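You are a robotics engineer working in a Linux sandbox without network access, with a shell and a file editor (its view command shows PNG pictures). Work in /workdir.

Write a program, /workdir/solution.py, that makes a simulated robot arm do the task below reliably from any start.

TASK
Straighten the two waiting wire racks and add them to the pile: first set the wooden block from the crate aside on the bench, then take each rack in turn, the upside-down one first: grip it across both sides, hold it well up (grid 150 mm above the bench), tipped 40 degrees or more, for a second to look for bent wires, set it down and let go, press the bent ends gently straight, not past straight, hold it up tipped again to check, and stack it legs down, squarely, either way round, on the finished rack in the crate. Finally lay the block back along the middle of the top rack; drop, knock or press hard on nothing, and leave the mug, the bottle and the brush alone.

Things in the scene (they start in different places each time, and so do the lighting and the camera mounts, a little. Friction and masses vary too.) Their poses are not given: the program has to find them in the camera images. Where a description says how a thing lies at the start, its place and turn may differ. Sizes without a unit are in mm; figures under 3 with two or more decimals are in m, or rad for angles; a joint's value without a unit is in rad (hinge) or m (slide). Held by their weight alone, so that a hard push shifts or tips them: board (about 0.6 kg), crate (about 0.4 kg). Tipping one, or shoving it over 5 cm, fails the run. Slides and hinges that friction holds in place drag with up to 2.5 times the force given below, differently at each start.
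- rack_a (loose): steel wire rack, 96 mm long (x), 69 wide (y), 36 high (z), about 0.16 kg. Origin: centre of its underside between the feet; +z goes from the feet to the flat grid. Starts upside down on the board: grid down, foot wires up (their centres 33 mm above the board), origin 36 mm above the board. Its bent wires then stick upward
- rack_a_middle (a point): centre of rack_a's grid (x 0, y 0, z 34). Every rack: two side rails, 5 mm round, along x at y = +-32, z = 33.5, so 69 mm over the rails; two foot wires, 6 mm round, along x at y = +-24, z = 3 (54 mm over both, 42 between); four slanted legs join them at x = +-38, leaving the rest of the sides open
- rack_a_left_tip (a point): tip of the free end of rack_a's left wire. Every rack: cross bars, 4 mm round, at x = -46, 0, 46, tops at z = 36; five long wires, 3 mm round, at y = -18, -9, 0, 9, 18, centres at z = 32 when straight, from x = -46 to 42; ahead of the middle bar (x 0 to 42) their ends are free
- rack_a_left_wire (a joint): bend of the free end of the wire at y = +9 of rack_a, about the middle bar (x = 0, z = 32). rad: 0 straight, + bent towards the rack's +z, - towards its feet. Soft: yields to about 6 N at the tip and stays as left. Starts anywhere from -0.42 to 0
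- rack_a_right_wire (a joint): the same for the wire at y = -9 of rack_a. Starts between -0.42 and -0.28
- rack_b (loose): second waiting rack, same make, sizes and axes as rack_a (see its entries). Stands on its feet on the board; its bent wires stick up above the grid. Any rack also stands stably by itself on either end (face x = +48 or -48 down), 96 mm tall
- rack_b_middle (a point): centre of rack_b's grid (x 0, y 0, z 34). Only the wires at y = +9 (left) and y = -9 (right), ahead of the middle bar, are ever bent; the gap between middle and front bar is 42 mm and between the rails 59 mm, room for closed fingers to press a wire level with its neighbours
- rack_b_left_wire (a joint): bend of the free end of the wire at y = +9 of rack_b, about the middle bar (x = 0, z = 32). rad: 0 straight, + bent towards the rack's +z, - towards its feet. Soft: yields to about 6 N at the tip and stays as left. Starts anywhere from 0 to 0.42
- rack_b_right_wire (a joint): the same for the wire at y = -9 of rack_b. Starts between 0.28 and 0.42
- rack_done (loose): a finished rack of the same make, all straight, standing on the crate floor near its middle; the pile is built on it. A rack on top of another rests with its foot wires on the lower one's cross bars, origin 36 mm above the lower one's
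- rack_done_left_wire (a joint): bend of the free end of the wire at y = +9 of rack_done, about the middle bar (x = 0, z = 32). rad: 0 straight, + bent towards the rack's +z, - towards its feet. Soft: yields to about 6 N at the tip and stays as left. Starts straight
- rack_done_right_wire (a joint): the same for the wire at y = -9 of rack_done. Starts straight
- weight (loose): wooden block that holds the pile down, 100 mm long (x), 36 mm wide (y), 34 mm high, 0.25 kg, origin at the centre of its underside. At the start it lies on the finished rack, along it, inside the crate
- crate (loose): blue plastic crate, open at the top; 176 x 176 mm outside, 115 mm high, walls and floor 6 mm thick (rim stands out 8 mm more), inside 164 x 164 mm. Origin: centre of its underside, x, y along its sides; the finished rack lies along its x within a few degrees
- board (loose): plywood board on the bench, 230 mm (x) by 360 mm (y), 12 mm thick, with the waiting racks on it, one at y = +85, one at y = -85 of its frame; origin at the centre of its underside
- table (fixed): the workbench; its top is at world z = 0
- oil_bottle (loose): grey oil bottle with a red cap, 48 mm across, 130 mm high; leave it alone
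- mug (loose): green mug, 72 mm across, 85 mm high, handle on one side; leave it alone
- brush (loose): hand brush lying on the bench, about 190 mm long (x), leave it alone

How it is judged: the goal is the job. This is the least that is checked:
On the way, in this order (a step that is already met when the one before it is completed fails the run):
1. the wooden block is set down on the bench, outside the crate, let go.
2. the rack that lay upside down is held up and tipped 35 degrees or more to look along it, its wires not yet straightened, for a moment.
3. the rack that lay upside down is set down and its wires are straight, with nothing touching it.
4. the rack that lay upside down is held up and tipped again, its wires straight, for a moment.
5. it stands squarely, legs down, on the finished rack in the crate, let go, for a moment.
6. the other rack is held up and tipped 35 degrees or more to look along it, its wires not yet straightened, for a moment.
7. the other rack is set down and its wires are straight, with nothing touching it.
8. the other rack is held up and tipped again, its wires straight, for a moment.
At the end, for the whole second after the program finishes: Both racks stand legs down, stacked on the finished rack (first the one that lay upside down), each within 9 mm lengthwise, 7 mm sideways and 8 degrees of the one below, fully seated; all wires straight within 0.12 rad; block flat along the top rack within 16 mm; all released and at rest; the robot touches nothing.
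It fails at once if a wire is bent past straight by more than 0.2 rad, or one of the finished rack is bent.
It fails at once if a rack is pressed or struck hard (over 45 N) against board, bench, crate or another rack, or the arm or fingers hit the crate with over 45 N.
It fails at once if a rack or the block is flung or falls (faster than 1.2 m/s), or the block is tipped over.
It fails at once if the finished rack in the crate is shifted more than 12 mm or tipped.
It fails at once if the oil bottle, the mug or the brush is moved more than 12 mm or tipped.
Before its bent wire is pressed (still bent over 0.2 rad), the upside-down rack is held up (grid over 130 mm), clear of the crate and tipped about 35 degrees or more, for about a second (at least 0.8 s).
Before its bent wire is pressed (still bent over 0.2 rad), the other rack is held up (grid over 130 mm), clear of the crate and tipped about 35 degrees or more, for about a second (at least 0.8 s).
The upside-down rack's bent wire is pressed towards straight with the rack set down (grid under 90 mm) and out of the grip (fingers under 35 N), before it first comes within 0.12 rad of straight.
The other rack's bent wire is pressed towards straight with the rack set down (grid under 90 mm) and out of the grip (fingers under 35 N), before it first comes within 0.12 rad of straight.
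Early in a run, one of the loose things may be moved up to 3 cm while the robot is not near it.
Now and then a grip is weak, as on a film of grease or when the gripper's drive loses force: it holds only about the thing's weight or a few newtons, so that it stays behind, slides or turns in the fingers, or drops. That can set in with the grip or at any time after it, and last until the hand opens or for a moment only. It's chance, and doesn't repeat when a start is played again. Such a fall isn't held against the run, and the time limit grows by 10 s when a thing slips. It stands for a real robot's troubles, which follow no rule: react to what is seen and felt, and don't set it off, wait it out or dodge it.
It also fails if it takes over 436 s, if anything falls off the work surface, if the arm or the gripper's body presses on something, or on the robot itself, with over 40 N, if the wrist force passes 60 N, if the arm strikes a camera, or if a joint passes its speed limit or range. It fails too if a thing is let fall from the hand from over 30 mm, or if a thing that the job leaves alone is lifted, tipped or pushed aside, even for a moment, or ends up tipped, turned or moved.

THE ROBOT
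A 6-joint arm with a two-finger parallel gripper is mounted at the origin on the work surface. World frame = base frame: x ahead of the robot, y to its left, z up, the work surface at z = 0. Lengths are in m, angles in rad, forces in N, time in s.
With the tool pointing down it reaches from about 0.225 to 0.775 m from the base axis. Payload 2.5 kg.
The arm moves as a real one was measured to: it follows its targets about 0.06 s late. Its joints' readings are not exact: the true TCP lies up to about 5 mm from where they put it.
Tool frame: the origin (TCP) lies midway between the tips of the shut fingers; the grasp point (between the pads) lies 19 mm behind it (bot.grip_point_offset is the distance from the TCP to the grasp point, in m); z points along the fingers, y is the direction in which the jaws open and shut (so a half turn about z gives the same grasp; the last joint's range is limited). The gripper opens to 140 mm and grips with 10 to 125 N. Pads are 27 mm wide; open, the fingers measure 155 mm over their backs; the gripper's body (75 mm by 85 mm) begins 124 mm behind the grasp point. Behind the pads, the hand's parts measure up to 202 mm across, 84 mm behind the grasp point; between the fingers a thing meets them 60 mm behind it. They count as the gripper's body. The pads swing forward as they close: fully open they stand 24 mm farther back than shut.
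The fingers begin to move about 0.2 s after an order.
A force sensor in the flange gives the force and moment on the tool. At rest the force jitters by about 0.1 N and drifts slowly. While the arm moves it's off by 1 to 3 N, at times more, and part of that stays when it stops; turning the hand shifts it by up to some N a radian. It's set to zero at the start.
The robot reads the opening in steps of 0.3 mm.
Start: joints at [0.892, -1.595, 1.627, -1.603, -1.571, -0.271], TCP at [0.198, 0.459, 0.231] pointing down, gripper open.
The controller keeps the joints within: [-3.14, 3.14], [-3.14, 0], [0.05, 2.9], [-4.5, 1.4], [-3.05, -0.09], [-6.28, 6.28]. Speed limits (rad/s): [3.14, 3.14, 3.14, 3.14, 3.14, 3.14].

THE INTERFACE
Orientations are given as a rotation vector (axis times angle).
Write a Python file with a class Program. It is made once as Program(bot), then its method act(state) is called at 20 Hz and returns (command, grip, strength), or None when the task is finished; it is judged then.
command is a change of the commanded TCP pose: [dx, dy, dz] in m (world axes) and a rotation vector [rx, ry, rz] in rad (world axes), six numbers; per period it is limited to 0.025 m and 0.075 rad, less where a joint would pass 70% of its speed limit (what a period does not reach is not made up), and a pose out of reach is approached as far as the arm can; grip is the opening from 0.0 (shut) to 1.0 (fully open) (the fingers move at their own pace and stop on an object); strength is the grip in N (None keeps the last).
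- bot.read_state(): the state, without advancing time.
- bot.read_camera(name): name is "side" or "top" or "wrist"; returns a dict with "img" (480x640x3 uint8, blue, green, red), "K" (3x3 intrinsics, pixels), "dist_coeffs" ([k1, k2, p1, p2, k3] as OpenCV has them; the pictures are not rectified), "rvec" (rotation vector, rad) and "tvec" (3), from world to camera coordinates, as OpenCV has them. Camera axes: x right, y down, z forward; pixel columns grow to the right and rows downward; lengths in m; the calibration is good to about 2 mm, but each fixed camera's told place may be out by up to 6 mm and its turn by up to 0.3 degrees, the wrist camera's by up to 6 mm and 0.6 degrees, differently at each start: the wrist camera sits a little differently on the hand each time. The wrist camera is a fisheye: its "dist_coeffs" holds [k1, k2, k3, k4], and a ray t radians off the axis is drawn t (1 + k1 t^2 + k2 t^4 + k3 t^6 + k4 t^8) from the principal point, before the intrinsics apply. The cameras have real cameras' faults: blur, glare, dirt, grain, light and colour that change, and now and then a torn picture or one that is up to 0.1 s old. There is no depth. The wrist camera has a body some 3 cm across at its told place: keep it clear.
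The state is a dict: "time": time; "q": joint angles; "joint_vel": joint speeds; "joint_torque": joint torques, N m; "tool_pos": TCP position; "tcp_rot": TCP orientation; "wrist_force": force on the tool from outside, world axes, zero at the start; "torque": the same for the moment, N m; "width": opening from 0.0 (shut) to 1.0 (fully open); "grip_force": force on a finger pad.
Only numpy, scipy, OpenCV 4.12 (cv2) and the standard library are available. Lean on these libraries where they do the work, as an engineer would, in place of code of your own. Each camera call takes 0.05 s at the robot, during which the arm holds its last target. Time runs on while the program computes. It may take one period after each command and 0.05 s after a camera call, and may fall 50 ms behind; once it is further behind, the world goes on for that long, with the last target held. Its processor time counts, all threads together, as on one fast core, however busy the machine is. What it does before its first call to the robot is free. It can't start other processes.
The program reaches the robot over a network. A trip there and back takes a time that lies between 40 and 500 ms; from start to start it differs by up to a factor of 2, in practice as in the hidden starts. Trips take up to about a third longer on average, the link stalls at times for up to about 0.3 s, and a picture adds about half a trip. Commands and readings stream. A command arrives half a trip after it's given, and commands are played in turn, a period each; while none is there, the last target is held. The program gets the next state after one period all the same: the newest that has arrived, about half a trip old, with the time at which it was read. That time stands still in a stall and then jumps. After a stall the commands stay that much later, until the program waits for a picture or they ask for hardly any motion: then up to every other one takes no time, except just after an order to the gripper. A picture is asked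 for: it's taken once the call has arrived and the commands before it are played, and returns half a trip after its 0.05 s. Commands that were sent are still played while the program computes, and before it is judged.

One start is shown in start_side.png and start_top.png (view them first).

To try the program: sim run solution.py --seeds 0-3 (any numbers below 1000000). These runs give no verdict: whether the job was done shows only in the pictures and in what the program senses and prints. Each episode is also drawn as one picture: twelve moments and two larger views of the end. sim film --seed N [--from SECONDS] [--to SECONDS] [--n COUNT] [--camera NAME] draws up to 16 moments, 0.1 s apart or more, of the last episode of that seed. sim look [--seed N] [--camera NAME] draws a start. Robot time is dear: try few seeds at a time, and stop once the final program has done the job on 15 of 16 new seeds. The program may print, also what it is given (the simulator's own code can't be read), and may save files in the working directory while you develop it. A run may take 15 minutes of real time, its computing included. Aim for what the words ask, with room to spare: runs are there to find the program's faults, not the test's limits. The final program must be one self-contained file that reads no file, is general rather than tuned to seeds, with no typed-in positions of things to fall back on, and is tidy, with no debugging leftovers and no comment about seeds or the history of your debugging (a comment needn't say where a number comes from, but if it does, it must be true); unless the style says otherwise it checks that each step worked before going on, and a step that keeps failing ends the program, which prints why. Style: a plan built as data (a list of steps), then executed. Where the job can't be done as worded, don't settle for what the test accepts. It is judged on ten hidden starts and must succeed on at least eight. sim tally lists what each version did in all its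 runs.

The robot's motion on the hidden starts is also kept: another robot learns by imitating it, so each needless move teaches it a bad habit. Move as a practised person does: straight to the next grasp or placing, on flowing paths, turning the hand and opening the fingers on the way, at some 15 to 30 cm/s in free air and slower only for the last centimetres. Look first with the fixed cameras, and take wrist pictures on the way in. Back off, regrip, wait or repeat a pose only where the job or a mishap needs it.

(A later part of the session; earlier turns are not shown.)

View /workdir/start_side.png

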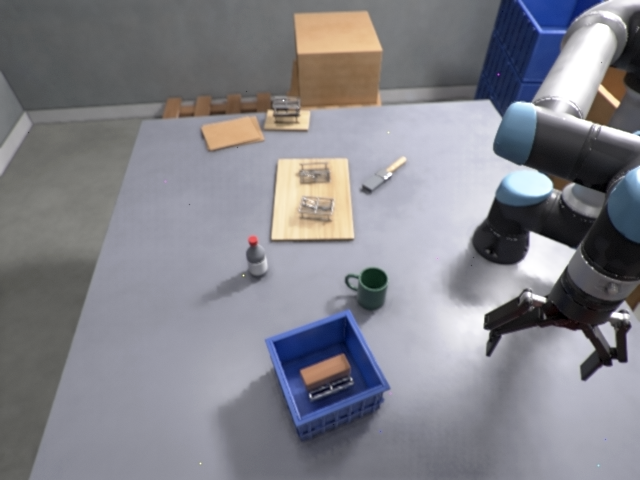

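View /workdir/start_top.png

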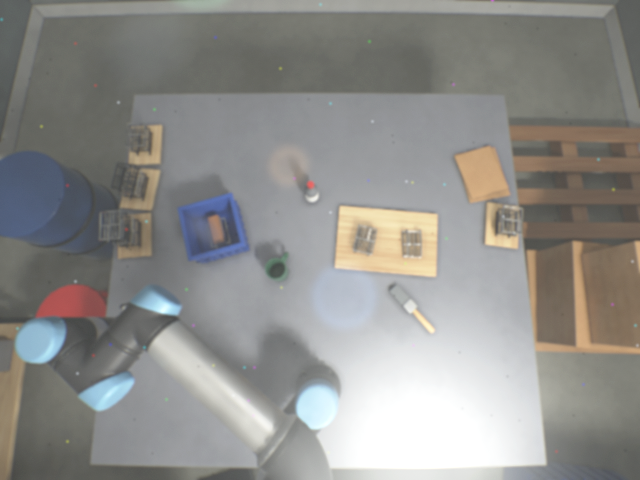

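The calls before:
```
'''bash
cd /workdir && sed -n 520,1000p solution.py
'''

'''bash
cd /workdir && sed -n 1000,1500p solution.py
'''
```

```text
    """Turns waypoints into commands. Methods that take time are generators: they yield a command
    each period and are sent the next state. `span` is the width of the thing held, if any;
    the grip on it is `shaky` once it has given way."""

    def __init__(self, state):
        self.state = state
        self.T = self.measured()
        self.opening, self.finger_time = self.width(), 0.0
        self.legs, self.forces = [], []
        self.hold(None)

    def measured(self):
        return pose(self.state["tool_pos"], self.state["tcp_rot"])

    def width(self):
        return self.state["width"] * MAX_OPENING

    def end(self):
        return self.legs[-1][0] if self.legs else self.T

    def open_to(self, opening):
        if opening != self.opening:
            self.finger_time = FINGER_DELAY + abs(opening - (self.span or self.opening)) / FINGER_SPEED
            self.opening = opening

    def step(self, T):
        twist = Rotation.from_matrix(T[:3, :3] @ self.T[:3, :3].T).as_rotvec()
        command = np.r_[T[:3, 3] - self.T[:3, 3], twist]
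        self.T, self.finger_time = T, self.finger_time - PERIOD
        self.state = yield command, min(self.opening / MAX_OPENING, 1.0), GRIP_FORCE
        self.forces = self.forces[-19:] + [self.state["wrist_force"][2]]
        if self.span is not None:
            self.watch_grip()

    def is_empty(self):
        return self.width() < self.span - 0.006

    def hold(self, span):
        self.span, self.firmest, self.shaky, self.doubts = span, 0.0, False, 0

    def watch_grip(self):
        """The pad force of a sound grip is steady; it dips when the thing slides or the drive weakens."""
        self.doubts = self.doubts + 1 if self.is_empty() else 0
        if self.doubts >= 2:
            raise Mishap("it has slipped out of the fingers")
        self.firmest = max(self.firmest, self.state["grip_force"])
        if self.state["grip_force"] < self.firmest - 0.75 and not self.shaky:
            self.shaky = True
            raise Mishap("the grip has given way")

    def wait_for_fingers(self):
        while self.finger_time > 0:
            yield from self.step(self.T)

    def wait(self, seconds, until=lambda: False):
        for _ in range(round(seconds / PERIOD)):
            yield from self.step(self.T)
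            if until():
                return True
        return False

    def queue(self, T, speed=FAST, opening=None):
        """Add a waypoint; the fingers are ordered to `opening` on setting out for it."""
        self.legs.append((T, speed, opening))

    def run(self, slow_limit=20.0):
        """Pass through the queued waypoints in one flowing move. Stops early, returning True, if
        the hand is pushed up on the way down: by 20 N, or by `slow_limit` on slow stretches."""
        legs, self.legs = self.legs, []
        if not legs:
            return False
        poses, times = [self.T] + [leg[0] for leg in legs], [0.0]
        for start, (end, speed, _) in zip(poses, legs):
            times.append(times[-1] + duration(start, end, speed))
        window = np.hanning(11)[1:-1]
        clock = np.arange(-3, times[-1] / PERIOD + 5) * PERIOD
        path = ndimage.convolve1d(interpolate(times, poses, np.clip(clock, 0, times[-1])),
                                  window / window.sum(), axis=0, mode="nearest")
        path[:, :3, :3] = Rotation.from_matrix(path[:, :3, :3]).as_matrix()
        orders = [(time, leg[2]) for time, leg in zip(times, legs) if leg[2] is not None]
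        for time, T in zip(clock, path):
            while orders and orders[0][0] <= time:
                self.open_to(orders.pop(0)[1])
            descending = T[2, 3] < self.T[2, 3]
            yield from self.step(T)
            speed = legs[np.clip(np.searchsorted(times, time) - 1, 0, len(legs) - 1)][1]
            if descending and self.forces[-1] - np.median(self.forces[-12:]) > (slow_limit if speed <= SLOW else 20.0):
                return True
        return False

    def creep(self, depth, done, speed=0.004, lead=0.0014):
        """Feel down until done(); False if `depth` is used up first. The target never gets more
        than `lead` ahead of the last reading, which bounds the force however late that is."""
        lowest = self.T[2, 3] - depth
        for _ in range(round((3 * depth / speed + 1) / PERIOD)):
            if done():
                return True
            reading, z = self.state["tool_pos"][2], self.T[2, 3]
            if z <= lowest + 1e-6:
                return (yield from self.wait(0.3, done))
            yield from self.step(shift(z=min(max(z - speed * PERIOD, reading - lead, lowest) - z, 0)) @ self.T)
        return True

    def force_level(self):
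        return np.median(self.forces[-7:])

    def resync(self):
        """At rest in free air, take up any motion the controller left out."""
        measured = self.measured()
        still = np.abs(self.state["joint_vel"]).max() < 0.01
        if still and (norm(measured[:3, 3] - self.T[:3, 3]) > 0.002 or angle_between(measured, self.T) > 0.01):
            self.T = measured


# ---------------------------------------------------------------- the things, how they lie and are gripped

# A rack's stable attitudes, each given by the direction in the rack that then points up.
FACES = {"feet": (0, 0, 1), "grid": (0, 0, -1), "front": (-1, 0, 0), "back": (1, 0, 0),
         "left": (0, -0.967, 0.254), "right": (0, 0.967, 0.254)}
SIDES, UNSIDED = ("left", "right"), ("feet", "grid", "front", "back")
MAX_LEAN, CRATE_LEAN = radians(66), radians(38)
LEFT, RIGHT = 0, 1
TRIAL_BENDS = np.arange(-0.04, 0.45, 0.04)


def regrips(face, goal):
    """How many times a rack must be picked up to get it from `face` on to its feet or its grid."""
    if face in SIDES:
        return 1 + regrips("feet", goal)
    return 0 if face == goal else 1 if face in ("front", "back") else 2


def face_of(T):
    return max(FACES, key=lambda face: T[2, :3] @ FACES[face])


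def lean(hand, face):
    """How far from vertical a hand (pose in the thing's frame) is when the thing lies on `face`."""
    return np.arccos(np.clip(-hand[:3, 2] @ FACES[face], -1, 1))


def levelled(T, face, middle):
    """T turned the short way, about `middle`, to lie squarely on `face`."""
    rotation, _ = Rotation.align_vectors([(0, 0, 1)], [T[:3, :3] @ FACES[face]])
    return about(apply(T, middle), pose(rotvec=rotation.as_rotvec())) @ T


@dataclass
class Grip:
    hand: np.ndarray
    span: float


def grips_at(point, attitude, span, depth):
    """Both ways round of a grip whose pads reach `depth` past `point`."""
    return [Grip(pose(point) @ attitude @ turn("x", np.pi) @ shift(z=depth + pad_setback(span)) @ turn("z", spin), span)
            for spin in (0, np.pi)]


def rack_grips():
    grips = []
    for angle in (0, 30, -30):
        grips += grips_at((0, 0, RAIL_Z), turn("y", radians(angle)), RAIL_SPAN, 0.014)
    for angle in (90, -90):
        grips += grips_at((np.copysign(0.048, angle), 0, 0.030), turn("y", radians(angle)), RAIL_SPAN, 0.032)
    for angle in (180, 135, -135):
        grips += grips_at((0, 0, FOOT_Z), turn("y", radians(angle)), FOOT_SPAN, 0.014)
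    return grips


def end_grips():
    """Grips across a rack's ends, only for righting one that has fallen on its side."""
    return [grip for side in (-1, 1) for grip in grips_at(
        (0, 0.008 * side, 0.034), turn("x", -side * radians(32)) @ turn("z", np.pi / 2), 0.096, 0.012)]


@dataclass(eq=False)
class Thing:
    """`T` is where it is believed to lie, on a surface at the height `floor`; `home` is where it is
    set down outside the crate. `state` says how well T is known: "rough" (within a few cm),
    "placed" (within a few mm), "seen" (measured, in `patch`, since it was last touched) or "lost"."""
    name: str
    T: np.ndarray
    floor: float
    home: np.ndarray = None
    state: str = "rough"
    patch: Patch = None

    def centre(self):
        return apply(self.T, self.middle)

    def extent(self, T):
        """Heights of its lowest and highest points at the pose T."""
        heights = apply(T, self.corners)[:, 2]
        return heights.min(), heights.max()

    def resting(self, T, face, floor):
        T = levelled(T, face, self.middle)
        return shift(z=floor - self.extent(T)[0]) @ T

    def lies_flat_on(self, face):
        return self.T[2, :3] @ FACES[face] > np.cos(radians(3))

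    def doubt_condition(self):
        """Forget what a fall may have changed, besides the pose."""

    def hull(self, grow=0.004):
        return [(apply(self.T, self.corners + grow * np.sign(self.corners - self.middle)), 0)]


class Block(Thing):
    middle, corners, span = BLOCK_SIZE * (0, 0, 0.5), BLOCK_CORNERS, BLOCK_SIZE[1]
    faces, good_match, slip_gain = ("feet",), 0.45, 0.25
    seat_tolerance = (0.010, 0.010, 0.008, radians(10), radians(5))
    grips = grips_at((0, 0, BLOCK_SIZE[2]), np.eye(4), span, 0.024)

    def solids(self, T):
        return block_solids(T)


@dataclass(eq=False)
class Rack(Thing):
    """`bent_up` is the face on which its bent wires stick up; `bends` are their angles. While it is
    `untouched` (neither pressed nor fallen) its right wire is known to be well bent."""
    bent_up: str = "feet"
    bends: np.ndarray = field(default_factory=lambda: np.zeros(2))
    to_press: tuple = (RIGHT, LEFT)
    front_known: bool = False
    untouched: bool = True

    middle = RACK_MIDDLE
    corners = np.vstack([box((-0.048, 0.048), (-0.0345, 0.0345), [0.036]), box((-0.048, 0.048), (-0.0257, 0.0257), [0])])
    faces, good_match, slip_gain = tuple(FACES), 0.42, 0.04
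    seat_tolerance = (0.0065, 0.005, 0.008, radians(5), radians(5))
    grips = rack_grips() + end_grips()

    @property
    def span(self):
        """Its width where it is gripped from above."""
        return FOOT_SPAN if face_of(self.T) == "grid" else RAIL_SPAN

    def solids(self, T):
        return rack_solids(T, self.bends)

    def doubt_condition(self):
        self.front_known = self.untouched = False

    def scan_wires(self, T):
        """How well its latest picture matches each of TRIAL_BENDS, for the left and the right wire."""
        angles = TRIAL_BENDS * FACES[self.bent_up][2]
        bends, matches = np.zeros(2), np.zeros((2, len(angles)))
        for wire in (RIGHT, LEFT):
            for i, angle in enumerate(angles):
                bends[wire] = angle
                possible = not (self.untouched and wire == RIGHT and abs(angle) < 0.26)
                matches[wire, i] = self.patch.match(rack_solids(T, bends)) if possible else 0.0
            bends[wire] = angles[matches[wire].argmax()]
        return bends, matches

    def read_front(self):
        """From its latest picture, tell which end has the free wires and which of them are bent."""
        readings = [(T, *self.scan_wires(T)) for T in (self.T, self.T @ turn("z", np.pi))]
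        self.T, self.bends, matches = max(readings, key=lambda reading: reading[2].max())
        left = matches[LEFT]
        left_straight = left[TRIAL_BENDS > 0.06].max() < left.max() - 0.006
        self.to_press = (RIGHT,) if left_straight else (RIGHT, LEFT)
        self.front_known = True

    def looks_bent(self):
        _, matches = self.scan_wires(self.T)
        gains = matches[:, TRIAL_BENDS > 0.18].max(1) - matches[:, TRIAL_BENDS < 0.1].max(1)
        return gains.max() > 0.008


# ---------------------------------------------------------------- the work cell

SHOW_HEIGHT, SHOW_TILT = 0.165, radians(48)
FINGER_ROOM, CLEARANCE = 0.020, 0.020
# How freely a fit may move a pose (see fit_pose).
RESTING, FREE = (9, 9, 0, 0, 0, 9), (9, 9, 9, 9, 9, 9)
HELD_FIRMLY, HELD_LOOSELY = (9, 9, 0, 0, 0, 0.5), (9, 4, 5, 3, 9, 0.5)


def effort(start, end):
    """Cost of bringing the hand to `end`; it is best with the camera on the upper side."""
    return angle_between(start, end) + strain(end) + 0.6 * max(-end[2, 0], 0)


def pointing_down(position, yaw):
    return pose(position) @ turn("z", yaw) @ turn("x", np.pi)


def refine(picture, thing, T, solids, spread, hidden=(), axes=np.eye(4)):
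    """Fit a thing's pose, starting from T: (pose, match, patch)."""
    patch = Patch(picture, apply(T, thing.middle), 0.075, near=solids(T), hidden=hidden)
    return (*fit_pose([patch], solids, T, thing.middle, spread, axes), patch)


def stands_out(patch, match, background):
    """Whether a match is clearly better than that of the known background alone."""
    return not background or match > patch.match(background) + 0.1


def best_fit(*results):
    return max(results, key=lambda result: result[1])


class Cell:
    """The robot, what it believes about the bench, and the steps of the job."""

    def __init__(self, bot, state):
        self.bot, self.arm = bot, Arm(state)
        self.layout = self.block = self.mount = self.correction = None
        self.racks, self.pile = {}, []
        self.held = self.in_hand = self.picked_at = None
        self.stacking = False
        self.level_error = self.lean_error = 0.0

    # ------------------------------------------------------------ looking

    def photo(self):
        """Finish the queued motion and take a wrist picture."""
        arm = self.arm
        if (yield from arm.run()):
            raise Mishap("the hand ran into something")
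        yield from arm.wait(0.1)
        yield from arm.wait_for_fingers()
        picture = Picture(self.bot.read_camera("wrist"), fisheye=True)
        arm.state = self.bot.read_state()
        arm.resync()
        picture.hand = picture.T @ inv(self.mount)
        picture.T = picture.T @ self.correction
        picture.hidden = linkage_solids(picture.hand, arm.width()) + pad_solids(picture.hand, arm.width(), 0.002)
        return picture

    def others(self, thing):
        """The things outside the pile, but for `thing`."""
        return [other for other in (self.block, *self.racks.values())
                if other is not thing and other not in self.pile and other.state != "lost"]

    def hiding(self, thing):
        return [solid for other in self.others(thing) for solid in other.hull()]

    def look_alikes(self, thing, point):
        """The pile's wires, if they could be taken for `thing` at this point."""
        if isinstance(thing, Rack) and thing not in self.pile and self.layout.in_crate(point):
            return [solid for rack in self.pile for solid in rack.solids(rack.T)]
        return []

    def support(self, point):
        """Height of what a thing would rest on at a point."""
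        if self.layout.in_crate(point):
            return CRATE_FLOOR + RACK_HEIGHT * len(self.pile)
        return self.layout.floor(point)

    def height_error(self, hand):
        """How much higher than it is a surface seems to the hand at this attitude. The joints'
        readings are not exact; both parts of the error are learned by touch along the way."""
        return self.level_error - self.lean_error * hand[2, 0]

    def measure(self, picture, thing):
        """Find a resting thing near where it is believed to be; True if it is there.
        The racks of the pile are measured together, by the top one."""
        hidden = self.hiding(thing)
        group = [(inv(thing.T) @ member.T, member) for member in (self.pile if thing in self.pile else [thing])]
        below = self.look_alikes(thing, thing.centre())

        def solids(T):
            return below + [solid for offset, member in group for solid in member.solids(T @ offset)]

        believed = shift(z=thing.floor + self.height_error(picture.hand) - thing.extent(thing.T)[0]) @ thing.T
        centre = apply(believed, thing.middle)
        limit = 12 if thing in self.pile else 90 if thing.state == "rough" else 24
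        poses = [about(centre, turn("z", yaw)) @ believed for yaw in radians(np.arange(-limit, limit + 1, 6))]
        wide = Patch(picture, centre, 0.115, 1.5 * MM, hidden=hidden, soft=MM)
        starts = [search(wide, thing.solids, poses, thing.middle, 0.052)[0][1]]
        if thing.state != "rough" and norm(apply(starts[0], thing.middle) - centre) > 0.003:
            starts.append(believed)
        T, match, patch = best_fit(*(refine(picture, thing, start, solids, RESTING, hidden) for start in starts))
        if match < thing.good_match or not stands_out(patch, match, below):
            return False
        for offset, member in group:
            member.T = T @ offset
        if thing in self.pile:
            self.layout.crate = shift(z=-self.pile[0].T[2, 3]) @ self.pile[0].T
        thing.state, thing.patch = "seen", patch
        return True

    def view_from_side(self, thing):
        """A hand pose short of the thing, on the side the hand comes from, that shows it whole."""
        start, centre = self.arm.end(), thing.centre()
        yaw = heading(thing.T) if face_of(thing.T) in SIDES else heading(thing.T, 1) - np.pi / 2
        frame = pose(centre) @ turn("z", heading(start) + wrap(yaw - heading(start), np.pi))
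        side = np.copysign(0.11 if isinstance(thing, Rack) else 0.03, apply(inv(frame), start[:3, 3])[1])
        offset = (-0.035, side + self.mount[1, 3], thing.extent(thing.T)[1] + 0.055 - centre[2])
        view = pointing_down(apply(frame, offset), heading(frame))
        return shift(z=self.headroom(view, self.obstacles())) @ view

    def look(self, thing, view=None, opening=None):
        """Go to a view of a resting thing and measure it; hunt for it if it is not there."""
        for _ in range(2):
            if thing.state == "lost":
                yield from self.hunt(thing)
                view = None
            self.travel(self.view_from_side(thing) if view is None else view, opening, thing)
            for _ in range(2):
                if self.measure((yield from self.photo()), thing):
                    return
            print(f"the {thing.name} is not where it was expected")
            thing.state = "lost"
        raise Mishap(f"the {thing.name} cannot be made out")

    def hunt(self, thing):
        """Search the surroundings for a thing that may lie any way up."""
        last, yaw = thing.centre() * (1, 1, 0), heading(self.arm.end())
        for turned in (0, -np.copysign(np.pi / 2, yaw)):
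            view = pointing_down(last + (0, 0, 0.15), yaw + turned) @ shift(x=-0.07)
            self.travel(shift(z=self.headroom(view, self.obstacles())) @ view, MAX_OPENING)
            picture = yield from self.photo()
            T, match = self.search_around(picture, thing, last)
            if match > thing.good_match:
                square = levelled(T, face_of(T), thing.middle)
                thing.T = square if angle_between(square, T) < radians(4) else T
                lowest, floor = thing.extent(thing.T)[0] - self.level_error, self.support(thing.centre())
                thing.floor = floor if abs(lowest - floor) < 0.009 else lowest
                thing.state = "placed"
                thing.doubt_condition()
                return
        raise Mishap(f"the {thing.name} cannot be found")

    def search_around(self, picture, thing, point):
        """Try every way a thing can lie at places ever farther from `point`: (pose, match)."""
        hidden = self.hiding(thing)
        attitudes = [(face, turn("z", yaw) @ levelled(turn("x", 0.01), face, (0, 0, 0)))
                     for face in thing.faces if face not in ("back", "right")
                     for yaw in radians(np.arange(0, 180 if face in ("feet", "grid") else 360, 9))]
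        best = (thing.T, 0.0)
        for offset in sorted(box(*[np.arange(-2, 3) * 0.07] * 2, [0]), key=norm)[:21]:
            place = point + offset
            floor = self.support(place)
            wide = Patch(picture, place + (0, 0, floor + 0.025), 0.115, 1.5 * MM, hidden=hidden, soft=MM)
            poses = [thing.resting(pose(place) @ A @ pose(-thing.middle), face, floor) for face, A in attitudes]
            for _, T in search(wide, thing.solids, poses, thing.middle, 0.052)[:4 if self.layout.in_crate(place) else 2]:
                below = self.look_alikes(thing, apply(T, thing.middle))
                T, match, patch = refine(picture, thing, T, lambda T: below + thing.solids(T), FREE, hidden)
                if stands_out(patch, match, below):
                    best = best_fit(best, (T, match))
            if best[1] > 0.68:
                break
        return best

    def see_load(self, picture):
        """Check how the held thing sits in the fingers; True if it has slid or turned there."""
        thing, hand = self.held, picture.hand
        expected = hand @ self.in_hand
        firm = refine(picture, thing, expected, thing.solids, HELD_FIRMLY, axes=hand)
        result = (*fit_pose([firm[2]], thing.solids, firm[0], thing.middle, HELD_LOOSELY, hand), firm[2])
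        if result[1] < 0.55 or self.arm.shaky:
            grasp = apply(hand, (0, 0, -0.02))
            wide = Patch(picture, apply(expected, thing.middle), 0.10, 1.5 * MM, soft=MM)
            poses = [about(grasp, pose(rotvec=hand[:3, 1] * pitch) @ pose(rotvec=hand[:3, 0] * roll)) @ expected
                     for pitch in radians(np.arange(-96, 97, 8)) for roll in radians([0, -12, 12])]
            for _, start in search(wide, thing.solids, poses, thing.middle, 0.035, hand[:3, 2])[:3]:
                other = refine(picture, thing, start, thing.solids, HELD_LOOSELY, axes=hand)
                if other[1] > result[1] + 0.05:
                    result = other
        T, match, thing.patch = result if result[1] > firm[1] + (0.015 if self.arm.shaky else thing.slip_gain) else firm
        slide = (apply(T, thing.middle) - apply(expected, thing.middle)) @ hand[:3, :3]
        slipped = match > 0.3 and (norm(slide / (3.5, 3.5, 4.5)) > MM or angle_between(T, expected) > radians(4))
        if slipped:
            print(f"the {thing.name} has slipped in the fingers")
        if slipped or (match > 0.45 and abs(slide[0]) > 0.002):
            self.in_hand = inv(hand) @ T
        self.arm.shaky |= slipped or match <= 0.3
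        thing.T = T if match > 0.3 else expected
        return slipped

    # ------------------------------------------------------------ moving

    def obstacles(self, target=None, dip=0.0):
        """Everything to pass over; the hand may dip closer to the thing `target`."""
```

```text
        """Everything to pass over; the hand may dip closer to the thing `target`."""
        things = [Obstacle(pose(thing.centre()), thing.extent(thing.T)[1] - (dip if thing is target else 0.005), 0.055)
                  for thing in self.others(self.held)]
        return self.layout.obstacles() + things

    def headroom(self, T, obstacles):
        """How much the hand at T must rise to pass over everything with room to spare."""
        half = max(self.arm.opening, self.arm.span or 0) / 2 + PAD_THICKNESS
        parts = [(box((-PAD_WIDTH / 2, PAD_WIDTH / 2), (-half, 0, half), [0]), 0.0),
                 (box([0], (-half, half), [-0.08]), 0.03),
                 (box([0], [0], (-0.16, -0.24, -0.32)), 0.05),
                 (self.mount[None, :3, 3], 0.02)]
        if self.held:
            parts.append((apply(self.in_hand, self.held.corners), 0.0))
        points = apply(T, np.vstack([points for points, _ in parts]))
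        radii = np.concatenate([np.full(len(points), radius) for points, radius in parts])
        under = np.full(len(points), BOARD_TOP)
        for obstacle in obstacles:
            over = obstacle.distance(points) < radii + CLEARANCE
            under[over] = np.maximum(under[over], obstacle.height)
        return max(np.max(under + CLEARANCE + radii - points[:, 2]), 0.0)

    def travel(self, goal, opening=None, target=None):
        """Queue the lowest arch to `goal` that clears everything. The open fingers may stay on
        either side of the thing `target` if the hand only swings in their plane."""
        start = self.arm.end()
        if norm((goal - start)[:2, 3]) < 0.003 and angle_between(start, goal) < 0.03:
            self.arm.queue(goal, 0.2, opening)
            return
        sideways = abs((goal - start)[:3, 3] @ start[:3, 1])
        astride = start[:3, 1] @ goal[:3, 1] > 0.995 and sideways < 0.004 and self.arm.opening > FOOT_SPAN
        obstacles = self.obstacles(target, 0.07 if astride else CLEARANCE - 0.004)
        shares = np.linspace(0, 1, 21)
        path = [shift(z=self.headroom(T, obstacles)) @ T for T in interpolate([0, 1], [start, goal], shares)]
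        heights = np.array([T[2, 3] for T in path])
        self.arm.queue(path[0])
        i = 0
        while i < len(path) - 1:
            slopes = (heights[i + 1:] - heights[i]) / (shares[i + 1:] - shares[i])
            i += 1 + np.flatnonzero(slopes > slopes.max() - 1e-6)[-1]
            self.arm.queue(path[i], FAST, opening)
        self.arm.queue(goal, 0.2)

    # ------------------------------------------------------------ gripping and setting down

    def choose_grip(self, thing, T, goal, start):
        """The grip on a thing at T that best takes it towards lying on `goal`: (cost, grip)."""
        face = face_of(T)
        in_crate = self.layout.in_crate(apply(T, thing.middle))
        obstacles = [] if in_crate else self.obstacles(thing, 1.0)

        def cost(grip):
            hand = T @ grip.hand
            faces = [f for f in thing.faces if lean(grip.hand, f) < MAX_LEAN]
            after = min(regrips(f, goal) * 10 + lean(grip.hand, f) for f in faces)
            cramped = 50 * self.headroom(shift(z=0.03) @ hand, obstacles)
            return after + lean(grip.hand, face) + effort(start, hand) + cramped

        grips = [grip for grip in thing.grips if lean(grip.hand, face) < (radians(46) if in_crate else MAX_LEAN)
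                 and (grip.span > RAIL_SPAN) == (face in SIDES)]
        return min(((cost(grip), grip) for grip in grips), key=lambda item: item[0])

    def look_from_grip(self, thing, goal):
        _, grip = self.choose_grip(thing, thing.T, goal, self.arm.end())
        yield from self.look(thing, thing.T @ grip.hand @ shift(z=-0.045), grip.span + FINGER_ROOM)

    def pick(self, thing, goal="feet"):
        """Find a thing and grip it across its sides, in a way that helps to get it on to `goal`."""
        for _ in range(3):
            if thing.state == "placed" and not self.layout.in_crate(thing.centre()):
                yield from self.look_from_grip(thing, goal)
            elif thing.state != "seen":
                yield from self.look(thing, opening=thing.span + FINGER_ROOM)
            on_its_side = face_of(thing.T) in SIDES
            yield from self.take(thing, goal)
            if not on_its_side:
                return
            yield from self.set_down(self.pose_on_board(thing, "feet", goal))
        raise Mishap(f"the {thing.name} keeps falling on its side")

    def take(self, thing, goal):
        arm = self.arm
        _, grip = self.choose_grip(thing, thing.T, goal, arm.end())
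        target = thing.T @ grip.hand
        opening = grip.span + FINGER_ROOM
        above = target @ shift(z=-0.036)
        if norm((arm.end() - above)[:3, 3]) > 0.025 or angle_between(arm.end(), above) > 0.2:
            self.travel(above, opening, thing)
        elif arm.opening < opening - 0.004:
            arm.open_to(opening)
            yield from arm.wait_for_fingers()
        arm.queue(target @ shift(z=-0.012), NEAR, opening)
        arm.queue(target, SLOW)
        thing.state = "placed"
        if (yield from arm.run(10.0)):
            raise Mishap(f"the fingers ran into the {thing.name}")
        arm.open_to(0.0)
        if not (yield from arm.wait(1.3, lambda: arm.state["grip_force"] > 0.8 * GRIP_FORCE
                                    and abs(arm.width() - grip.span) < 0.004)):
            arm.open_to(opening)
            yield from arm.wait_for_fingers()
            raise Mishap(f"the fingers got no firm grip across the {thing.name}")
        self.held, self.in_hand, self.picked_at, self.stacking = thing, inv(grip.hand), thing.T, False
        arm.hold(grip.span)
        arm.finger_time = 0.0
        arm.queue(shift(z=0.012) @ arm.T, NEAR)

    def set_down(self, T):
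        """Lower the held thing to the pose T until it is felt to touch, and let go."""
        arm, thing = self.arm, self.held
        floor = self.support(apply(T, thing.middle))
        T = shift(z=floor + self.height_error(T @ inv(self.in_hand)) - thing.extent(T)[0]) @ T
        target = T @ inv(self.in_hand)
        doubt = 0.012 if arm.shaky else 0.002 + 0.004 * abs(target[2, 0])
        self.travel(shift(z=0.024) @ target)
        arm.queue(shift(z=doubt + 0.008) @ target, SLOW)
        arm.queue(shift(z=doubt) @ target, 0.03)
        stopped = yield from arm.run(7.0)
        if stopped and arm.state["tool_pos"][2] > target[2, 3] + 0.025:
            raise Mishap(f"the {thing.name} ran into something")
        sound, free = not (arm.shaky or stopped), arm.force_level()
        arm.shaky = True  # the pad force is bound to waver on touching
        touched = stopped or (yield from arm.creep(doubt + 0.010, lambda: arm.forces[-1] > free + 3.5))
        early = arm.state["tool_pos"][2] - target[2, 3]
        if sound and touched and abs(target[2, 0]) > 0.6:
            self.lean_error = np.clip(self.lean_error - 0.65 * early / target[2, 0], -0.004, 0.004)
        thing.T, thing.state, thing.floor = T, "placed", floor
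        arm.open_to(arm.span + FINGER_ROOM)
        self.held = arm.span = None
        yield from arm.wait_for_fingers()
        arm.queue(shift(z=0.02) @ arm.T, NEAR)
        if not touched:
            raise Mishap(f"the {thing.name} was not felt to touch down")

    def pose_on_board(self, rack, face, goal):
        """Where to set the held rack on `face`: at its home, turned to suit the next grip."""
        now = self.arm.end()
        T = rack.resting(now @ self.in_hand, face, BOARD_TOP)
        T = pose((rack.home - apply(T, rack.middle)) * (1, 1, 0)) @ T
        obstacles = self.obstacles()

        def cost(T):
            hand = T @ inv(self.in_hand)
            cramped = 50 * self.headroom(shift(z=0.03) @ hand, obstacles)
            return angle_between(now, hand) + strain(hand) + cramped + self.choose_grip(rack, T, goal, hand)[0]

        return min((about(rack.home, turn("z", yaw)) @ T for yaw in radians(np.arange(-90, 91, 15))), key=cost)

    def pose_on_bench(self, block):
        T = block.resting(self.arm.end() @ self.in_hand, "feet", 0.0)
        return pose((block.home - apply(T, block.middle)) * (1, 1, 0)) @ T

    def can_rest(self, face, limit=MAX_LEAN):
        """Whether the held thing can be set on `face` without the fingers touching down first."""
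        hand = inv(self.in_hand)
        tips = box((-PAD_WIDTH / 2, PAD_WIDTH / 2), [0], [-pad_setback(self.arm.span)])
        T = self.held.resting(turn("x", 0.01), face, 0.0)
        return lean(hand, face) < limit and apply(T @ hand, tips)[:, 2].min() > 0.003

    def hold_for(self, rack, goal, limit=MAX_LEAN):
        """Get the rack into a grip from which it can be set on `goal`, by way of its end if need be."""
        for _ in range(4):
            if self.held is not rack:
                yield from self.pick(rack, goal)
            if self.can_rest(goal, limit):
                return
            face = min(UNSIDED, key=lambda f: (not self.can_rest(f), regrips(f, goal), lean(inv(self.in_hand), f)))
            yield from self.set_down(self.pose_on_board(rack, face, goal))
        raise Mishap(f"the {rack.name} cannot be turned on to its {goal}")

    def show(self, rack):
        """Hold the rack well up and tipped for a second, and look at it there."""
        arm = self.arm
        now = arm.end()
        face = min(("feet", "grid"), key=lambda face: lean(inv(self.in_hand), face))
        flat = levelled(now @ self.in_hand, face, rack.middle)
        options = []
        for tilt, yaw in itertools.product((SHOW_TILT, -SHOW_TILT), radians(np.arange(-90, 91, 15))):
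            T = turn("z", yaw) @ flat @ turn("y", tilt)
            options.append(pose(rack.home + (0, 0, SHOW_HEIGHT) - apply(T, (0, 0, RAIL_Z))) @ T @ inv(self.in_hand))
        hand = min(options, key=lambda hand: effort(now, hand) + 0.5 * (1 + hand[2, 2]))
        self.travel(shift(z=self.headroom(hand, self.obstacles())) @ hand)
        picture = yield from self.photo()
        since = arm.state["time"]
        if self.see_load(picture):
            raise Mishap("the grip is not firm")
        yield from arm.wait(1.0, lambda: arm.state["time"] > since + 0.85)

    def press(self, rack):
        """Press the bent ends level with the middle wire, one at a time, with the shut fingers.
        The level is found by feel on the first."""
        arm = self.arm
        T = rack.resting(rack.T, rack.bent_up, rack.floor + self.level_error)
        yaw = heading(arm.end()) + wrap(heading(T) - heading(arm.end()), np.pi)
        level = apply(T, (0, 0, WIRE_Z))[2] + WIRE_RADIUS
        clear = max(rack.extent(T)[1] + 0.012 - level, 0.026)

        def at(x, wire, height):
            return pointing_down(np.r_[apply(T, (x, 0.58 * WIRE_Y[wire], 0))[:2], level + height], yaw)

        start = at(0.026, rack.to_press[0], clear)
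        arm.queue(start, max(norm((start - arm.end())[:3, 3]), 0.01) / 0.55, 0.0)
        free, felt = arm.force_level(), False
        rack.state = "placed"
        for wire in rack.to_press:
            arm.queue(at(0.026, wire, 0.021), SLOW)
            arm.queue(at(0.0275, wire, 0.007), 0.03)
            arm.queue(at(0.028, wire, -0.0003 if felt else 0.0016 if self.level_error else 0.003), 0.014)
            if (yield from arm.run(24.0)):
                raise Mishap("the fingers met more than a wire")
            yield from arm.wait(0.1)
            if not felt:
                yielding = np.max(arm.forces[-4:]) - free
                if yielding < 2.5 and rack.untouched:
                    rack.front_known = False
                    raise Mishap("no bent wire was felt")
                felt = yield from arm.creep(0.007, lambda: arm.forces[-1] - free > min(yielding + 4.0, 21.0), 0.003, 0.0022)
                if not felt:
                    raise Mishap("the middle wire was not felt")
                print(f"the wire yielded to {yielding:.0f} N and came level "
                      f"{(arm.state['tool_pos'][2] - level) / MM:+.1f} mm from the expected height")
                self.level_error += arm.state["tool_pos"][2] - level
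                level = arm.state["tool_pos"][2]
            arm.queue(at(0.028, wire, 0.021), 0.1)
        arm.queue(at(0.028, rack.to_press[-1], clear), NEAR, rack.span + FINGER_ROOM)
        rack.bends, rack.untouched = np.zeros(2), False

    def over_pile(self, thing):
        """Carry the held thing to the crate's edge and, from there, measure it and the pile.
        Returns where it is to go."""
        top, start = self.pile[-1], self.arm.end()
        self.stacking = True

        def seat(spin):
            return thing.resting(top.T @ turn("z", spin), "feet", self.support(top.centre()))

        def hand_at(spin):
            return seat(spin) @ inv(self.in_hand)

        spin = min((0, np.pi), key=lambda spin: angle_between(start, hand_at(spin)) + 3 * strain(hand_at(spin)))
        hand = hand_at(spin)
        side = np.copysign(0.075, (start - hand)[:3, 3] @ hand[:3, 1]) * hand[:3, 1]
        back = -(0.03 + 0.08 * abs(hand[2, 0])) * np.r_[hand[:2, 0], 0]
        view = pose(side + back) @ hand
        self.travel(shift(z=max(self.headroom(view, self.obstacles()), 0.03)) @ view)
        for _ in range(2):
            picture = yield from self.photo()
            if self.see_load(picture) and not self.can_rest("feet", CRATE_LEAN):
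                self.stacking = False
                raise Mishap(f"the {thing.name} cannot be stacked from this grip")
            if self.measure(picture, top):
                return seat(spin)
        raise Mishap("the pile cannot be seen")

    def is_seated(self, thing):
        """Look at a thing in the crate: does it sit squarely on the pile?"""
        arm = self.arm
        hand = arm.end()
        height = max(CRATE_HEIGHT, thing.extent(thing.T)[1]) + 0.035
        view = pointing_down(np.r_[thing.centre()[:2], height], heading(hand)) @ shift(x=-0.02)
        if thing.state != "seen":
            yield from self.look(thing, view)
        offset = inv(self.pile[-1].T) @ thing.T
        errors = np.abs([*offset[:2, 3], offset[2, 3] - RACK_HEIGHT, wrap(heading(offset), np.pi),
                         np.arccos(np.clip(offset[2, 2], -1, 1))])
        print(f"the {thing.name} lies {errors[0] / MM:.1f} mm lengthwise, {errors[1] / MM:.1f} mm sideways "
              f"and {np.degrees(errors[3]):.1f} degrees off the rack below")
        return np.all(errors < thing.seat_tolerance)

    def put_on_pile(self, thing):
        if self.held is None and self.layout.in_crate(thing.centre()) and (yield from self.is_seated(thing)):
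            return
        yield from self.hold_for(thing, "feet", CRATE_LEAN)
        yield from self.set_down((yield from self.over_pile(thing)))
        if not (yield from self.is_seated(thing)):
            raise Mishap(f"the {thing.name} does not sit squarely on the pile")

    def recover(self):
        """After a mishap, leave the hand empty and clear of things; only a thing that is most of
        the way to the pile stays in it."""
        arm, thing = self.arm, self.held
        arm.legs = []
        if thing is not None and not arm.is_empty():
            arm.shaky = True
            here = arm.T[:2, 3]
            if self.stacking and norm(here - self.layout.crate[:2, 3]) < norm(here - thing.home[:2]):
                return
            try:
                yield from self.put_back(thing)
                return
            except Mishap as reason:
                if self.held is None or not arm.is_empty():
                    raise
                print(f"while putting the {thing.name} back: {reason}")
        if thing is not None:
            fell_at = arm.measured() @ self.in_hand
            stayed = norm((fell_at - self.picked_at)[:3, 3]) < 0.07
            thing.T, thing.state = (self.picked_at, "placed") if stayed else (fell_at, "lost")
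            self.held = arm.span = None
            arm.legs = []
        if thing is None or arm.T[2, 3] < 0.08:
            arm.queue(shift(z=0.03) @ arm.T, NEAR)

    def put_back(self, thing):
        """Set a badly held thing down again, looking at it once more just before."""
        back_in_crate = self.layout.in_crate(self.picked_at[:3, 3]) and self.layout.in_crate(self.arm.T[:3, 3])

        def resting_pose():
            if back_in_crate and self.can_rest(face_of(self.picked_at), CRATE_LEAN):
                return self.picked_at
            if thing is self.block:
                return self.pose_on_bench(thing)
            up = (self.arm.end() @ self.in_hand)[2, :3]
            face = max(UNSIDED, key=lambda f: (self.can_rest(f), up @ FACES[f]))
            return self.pose_on_board(thing, face, face if face in ("feet", "grid") else "feet")

        yield from self.arm.wait(0.3)
        for _ in range(3):
            self.travel(shift(z=0.026) @ resting_pose() @ inv(self.in_hand))
            if not self.see_load((yield from self.photo())):
                break
        yield from self.set_down(resting_pose())

    # ------------------------------------------------------------ the steps

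    def survey(self):
        arm = self.arm
        yield from arm.wait(PERIOD)
        fixed = [Picture(self.bot.read_camera(name)) for name in ("top", "side")]
        wrist = Picture(self.bot.read_camera("wrist"), fisheye=True)
        self.mount = inv(arm.T) @ wrist.T
        self.correction, match = calibrate(wrist, arm.T, arm.width())
        if match < 0.45 or np.abs(self.correction[:3, 3]).max() > 0.010:
            raise Mishap("the fingertips cannot be made out")
        self.layout = layout = Layout(fixed)
        for name, T, face in ((UPSIDE_DOWN, layout.upside_down, "grid"), (UPRIGHT, layout.upright, "feet")):
            self.racks[name] = Rack(name, T, BOARD_TOP, bent_up=face)
        self.pile = [Rack("finished rack", layout.crate @ shift(z=CRATE_FLOOR), CRATE_FLOOR)]
        floor = CRATE_FLOOR + RACK_HEIGHT
        self.block = Block("block", layout.crate @ shift(z=floor), floor)

    def set_block_aside(self):
        block, base = self.block, self.pile[0]
        if base.state == "rough":
            self.travel(self.view_from_side(block), BLOCK_SIZE[1] + 2 * FINGER_ROOM)
            picture = yield from self.photo()
            if not self.measure(picture, block):
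                raise Mishap("the block cannot be seen in the crate")
            base.T = shift(z=-RACK_HEIGHT) @ block.T
            if not self.measure(picture, base):
                raise Mishap("the finished rack cannot be seen")
            block.home = self.layout.free_spot(self.racks[UPSIDE_DOWN].centre())
        elif block.state == "placed" and norm(block.centre() - block.home) < 0.03:
            return
        yield from self.pick(block)
        yield from self.set_down(self.pose_on_bench(block))

    def first_look(self, rack):
        """Measure a waiting rack and find its bent end. If the upright rack stands where the
        fixed cameras saw the upside-down one, they mixed the two up."""
        self.travel(self.view_from_side(rack), rack.span + FINGER_ROOM)
        picture = yield from self.photo()
        other = self.racks[UPRIGHT]
        if not self.measure(picture, rack) and rack is not other:
            flip = about(RACK_MIDDLE, turn("x", np.pi))
            believed = rack.T, other.T
            rack.T, other.T = other.T @ flip, rack.T @ flip
            if not self.measure(picture, other):
                rack.T, other.T = believed
            other.state = "rough"
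        if rack.state != "seen":
            yield from self.look(rack)
        rack.home = rack.centre() * (1, 1, 0)
        rack.read_front()

    def inspect(self, name):
        rack = self.racks[name]
        if rack.home is None:
            yield from self.first_look(rack)
        yield from self.pick(rack, rack.bent_up)
        yield from self.show(rack)

    def straighten(self, name):
        rack = self.racks[name]
        if self.held is None and rack.state == "lost":
            yield from self.look(rack)
        if self.held is rack or not rack.lies_flat_on(rack.bent_up) or self.layout.in_crate(rack.centre()):
            yield from self.hold_for(rack, rack.bent_up)
            yield from self.set_down(self.pose_on_board(rack, rack.bent_up, "feet"))
        if rack.front_known and rack.state != "seen":
            yield from self.look_from_grip(rack, rack.bent_up)
        if not rack.front_known:
            if rack.state != "seen":
                yield from self.look(rack)
            rack.read_front()
        if not rack.lies_flat_on(rack.bent_up):
            raise Mishap(f"the {rack.name} does not lie with its bent wires up")
        yield from self.press(rack)
        yield from self.look_from_grip(rack, "feet")
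        if rack.looks_bent():
            rack.to_press = (RIGHT, LEFT)
            raise Mishap("a wire is still bent")

    def check(self, name):
        rack = self.racks[name]
        yield from self.pick(rack)
        yield from self.show(rack)
        if rack.looks_bent():
            rack.to_press = (RIGHT, LEFT)
            raise Mishap("a wire is still bent", back=1)

    def stack(self, name):
        yield from self.put_on_pile(self.racks[name])
        self.pile.append(self.racks[name])

    def lay_block_back(self):
        if self.block.state == "placed":
            self.block.state = "rough"
        yield from self.put_on_pile(self.block)


# ---------------------------------------------------------------- the plan

UPSIDE_DOWN, UPRIGHT = "upside-down rack", "upright rack"
MAX_FAILURES = 5


@dataclass
class Step:
    title: str
    action: Callable
    args: tuple = ()


def make_plan():
    plan = [Step("survey the bench", Cell.survey), Step("set the block aside", Cell.set_block_aside)]
    for rack in (UPSIDE_DOWN, UPRIGHT):
        plan += [Step(f"inspect the {rack}", Cell.inspect, (rack,)),
                 Step(f"straighten the {rack}", Cell.straighten, (rack,)),
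                 Step(f"check the {rack}", Cell.check, (rack,)),
                 Step(f"stack the {rack}", Cell.stack, (rack,))]
    return plan + [Step("lay the block back", Cell.lay_block_back)]


def execute(plan, cell):
    """Carry out the steps in turn, repeating one that fails; give up on one that keeps failing."""
    failures = [0] * len(plan)
    index, mishap = 0, False
    while index < len(plan):
        step = plan[index]
        try:
            if mishap:
                yield from cell.recover()
            yield from step.action(cell, *step.args)
        except Mishap as reason:
            print(f"{cell.arm.state['time']:5.1f} s  mishap in '{step.title}': {reason}")
            failures[index] += 1
            if failures[index] == MAX_FAILURES:
                print(f"giving up: could not {step.title} in {MAX_FAILURES} tries")
                return
            index, mishap = index - reason.back, True
        else:
            print(f"{cell.arm.state['time']:5.1f} s  done: {step.title}")
            index, mishap = index + 1, False


class Program:
    def __init__(self, bot):
        self.bot, self.job = bot, None

    def act(self, state):
        try:
            if self.job is None:
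                self.job = execute(make_plan(), Cell(self.bot, state))
                return next(self.job)
            return self.job.send(state)
        except StopIteration:
            return None
```

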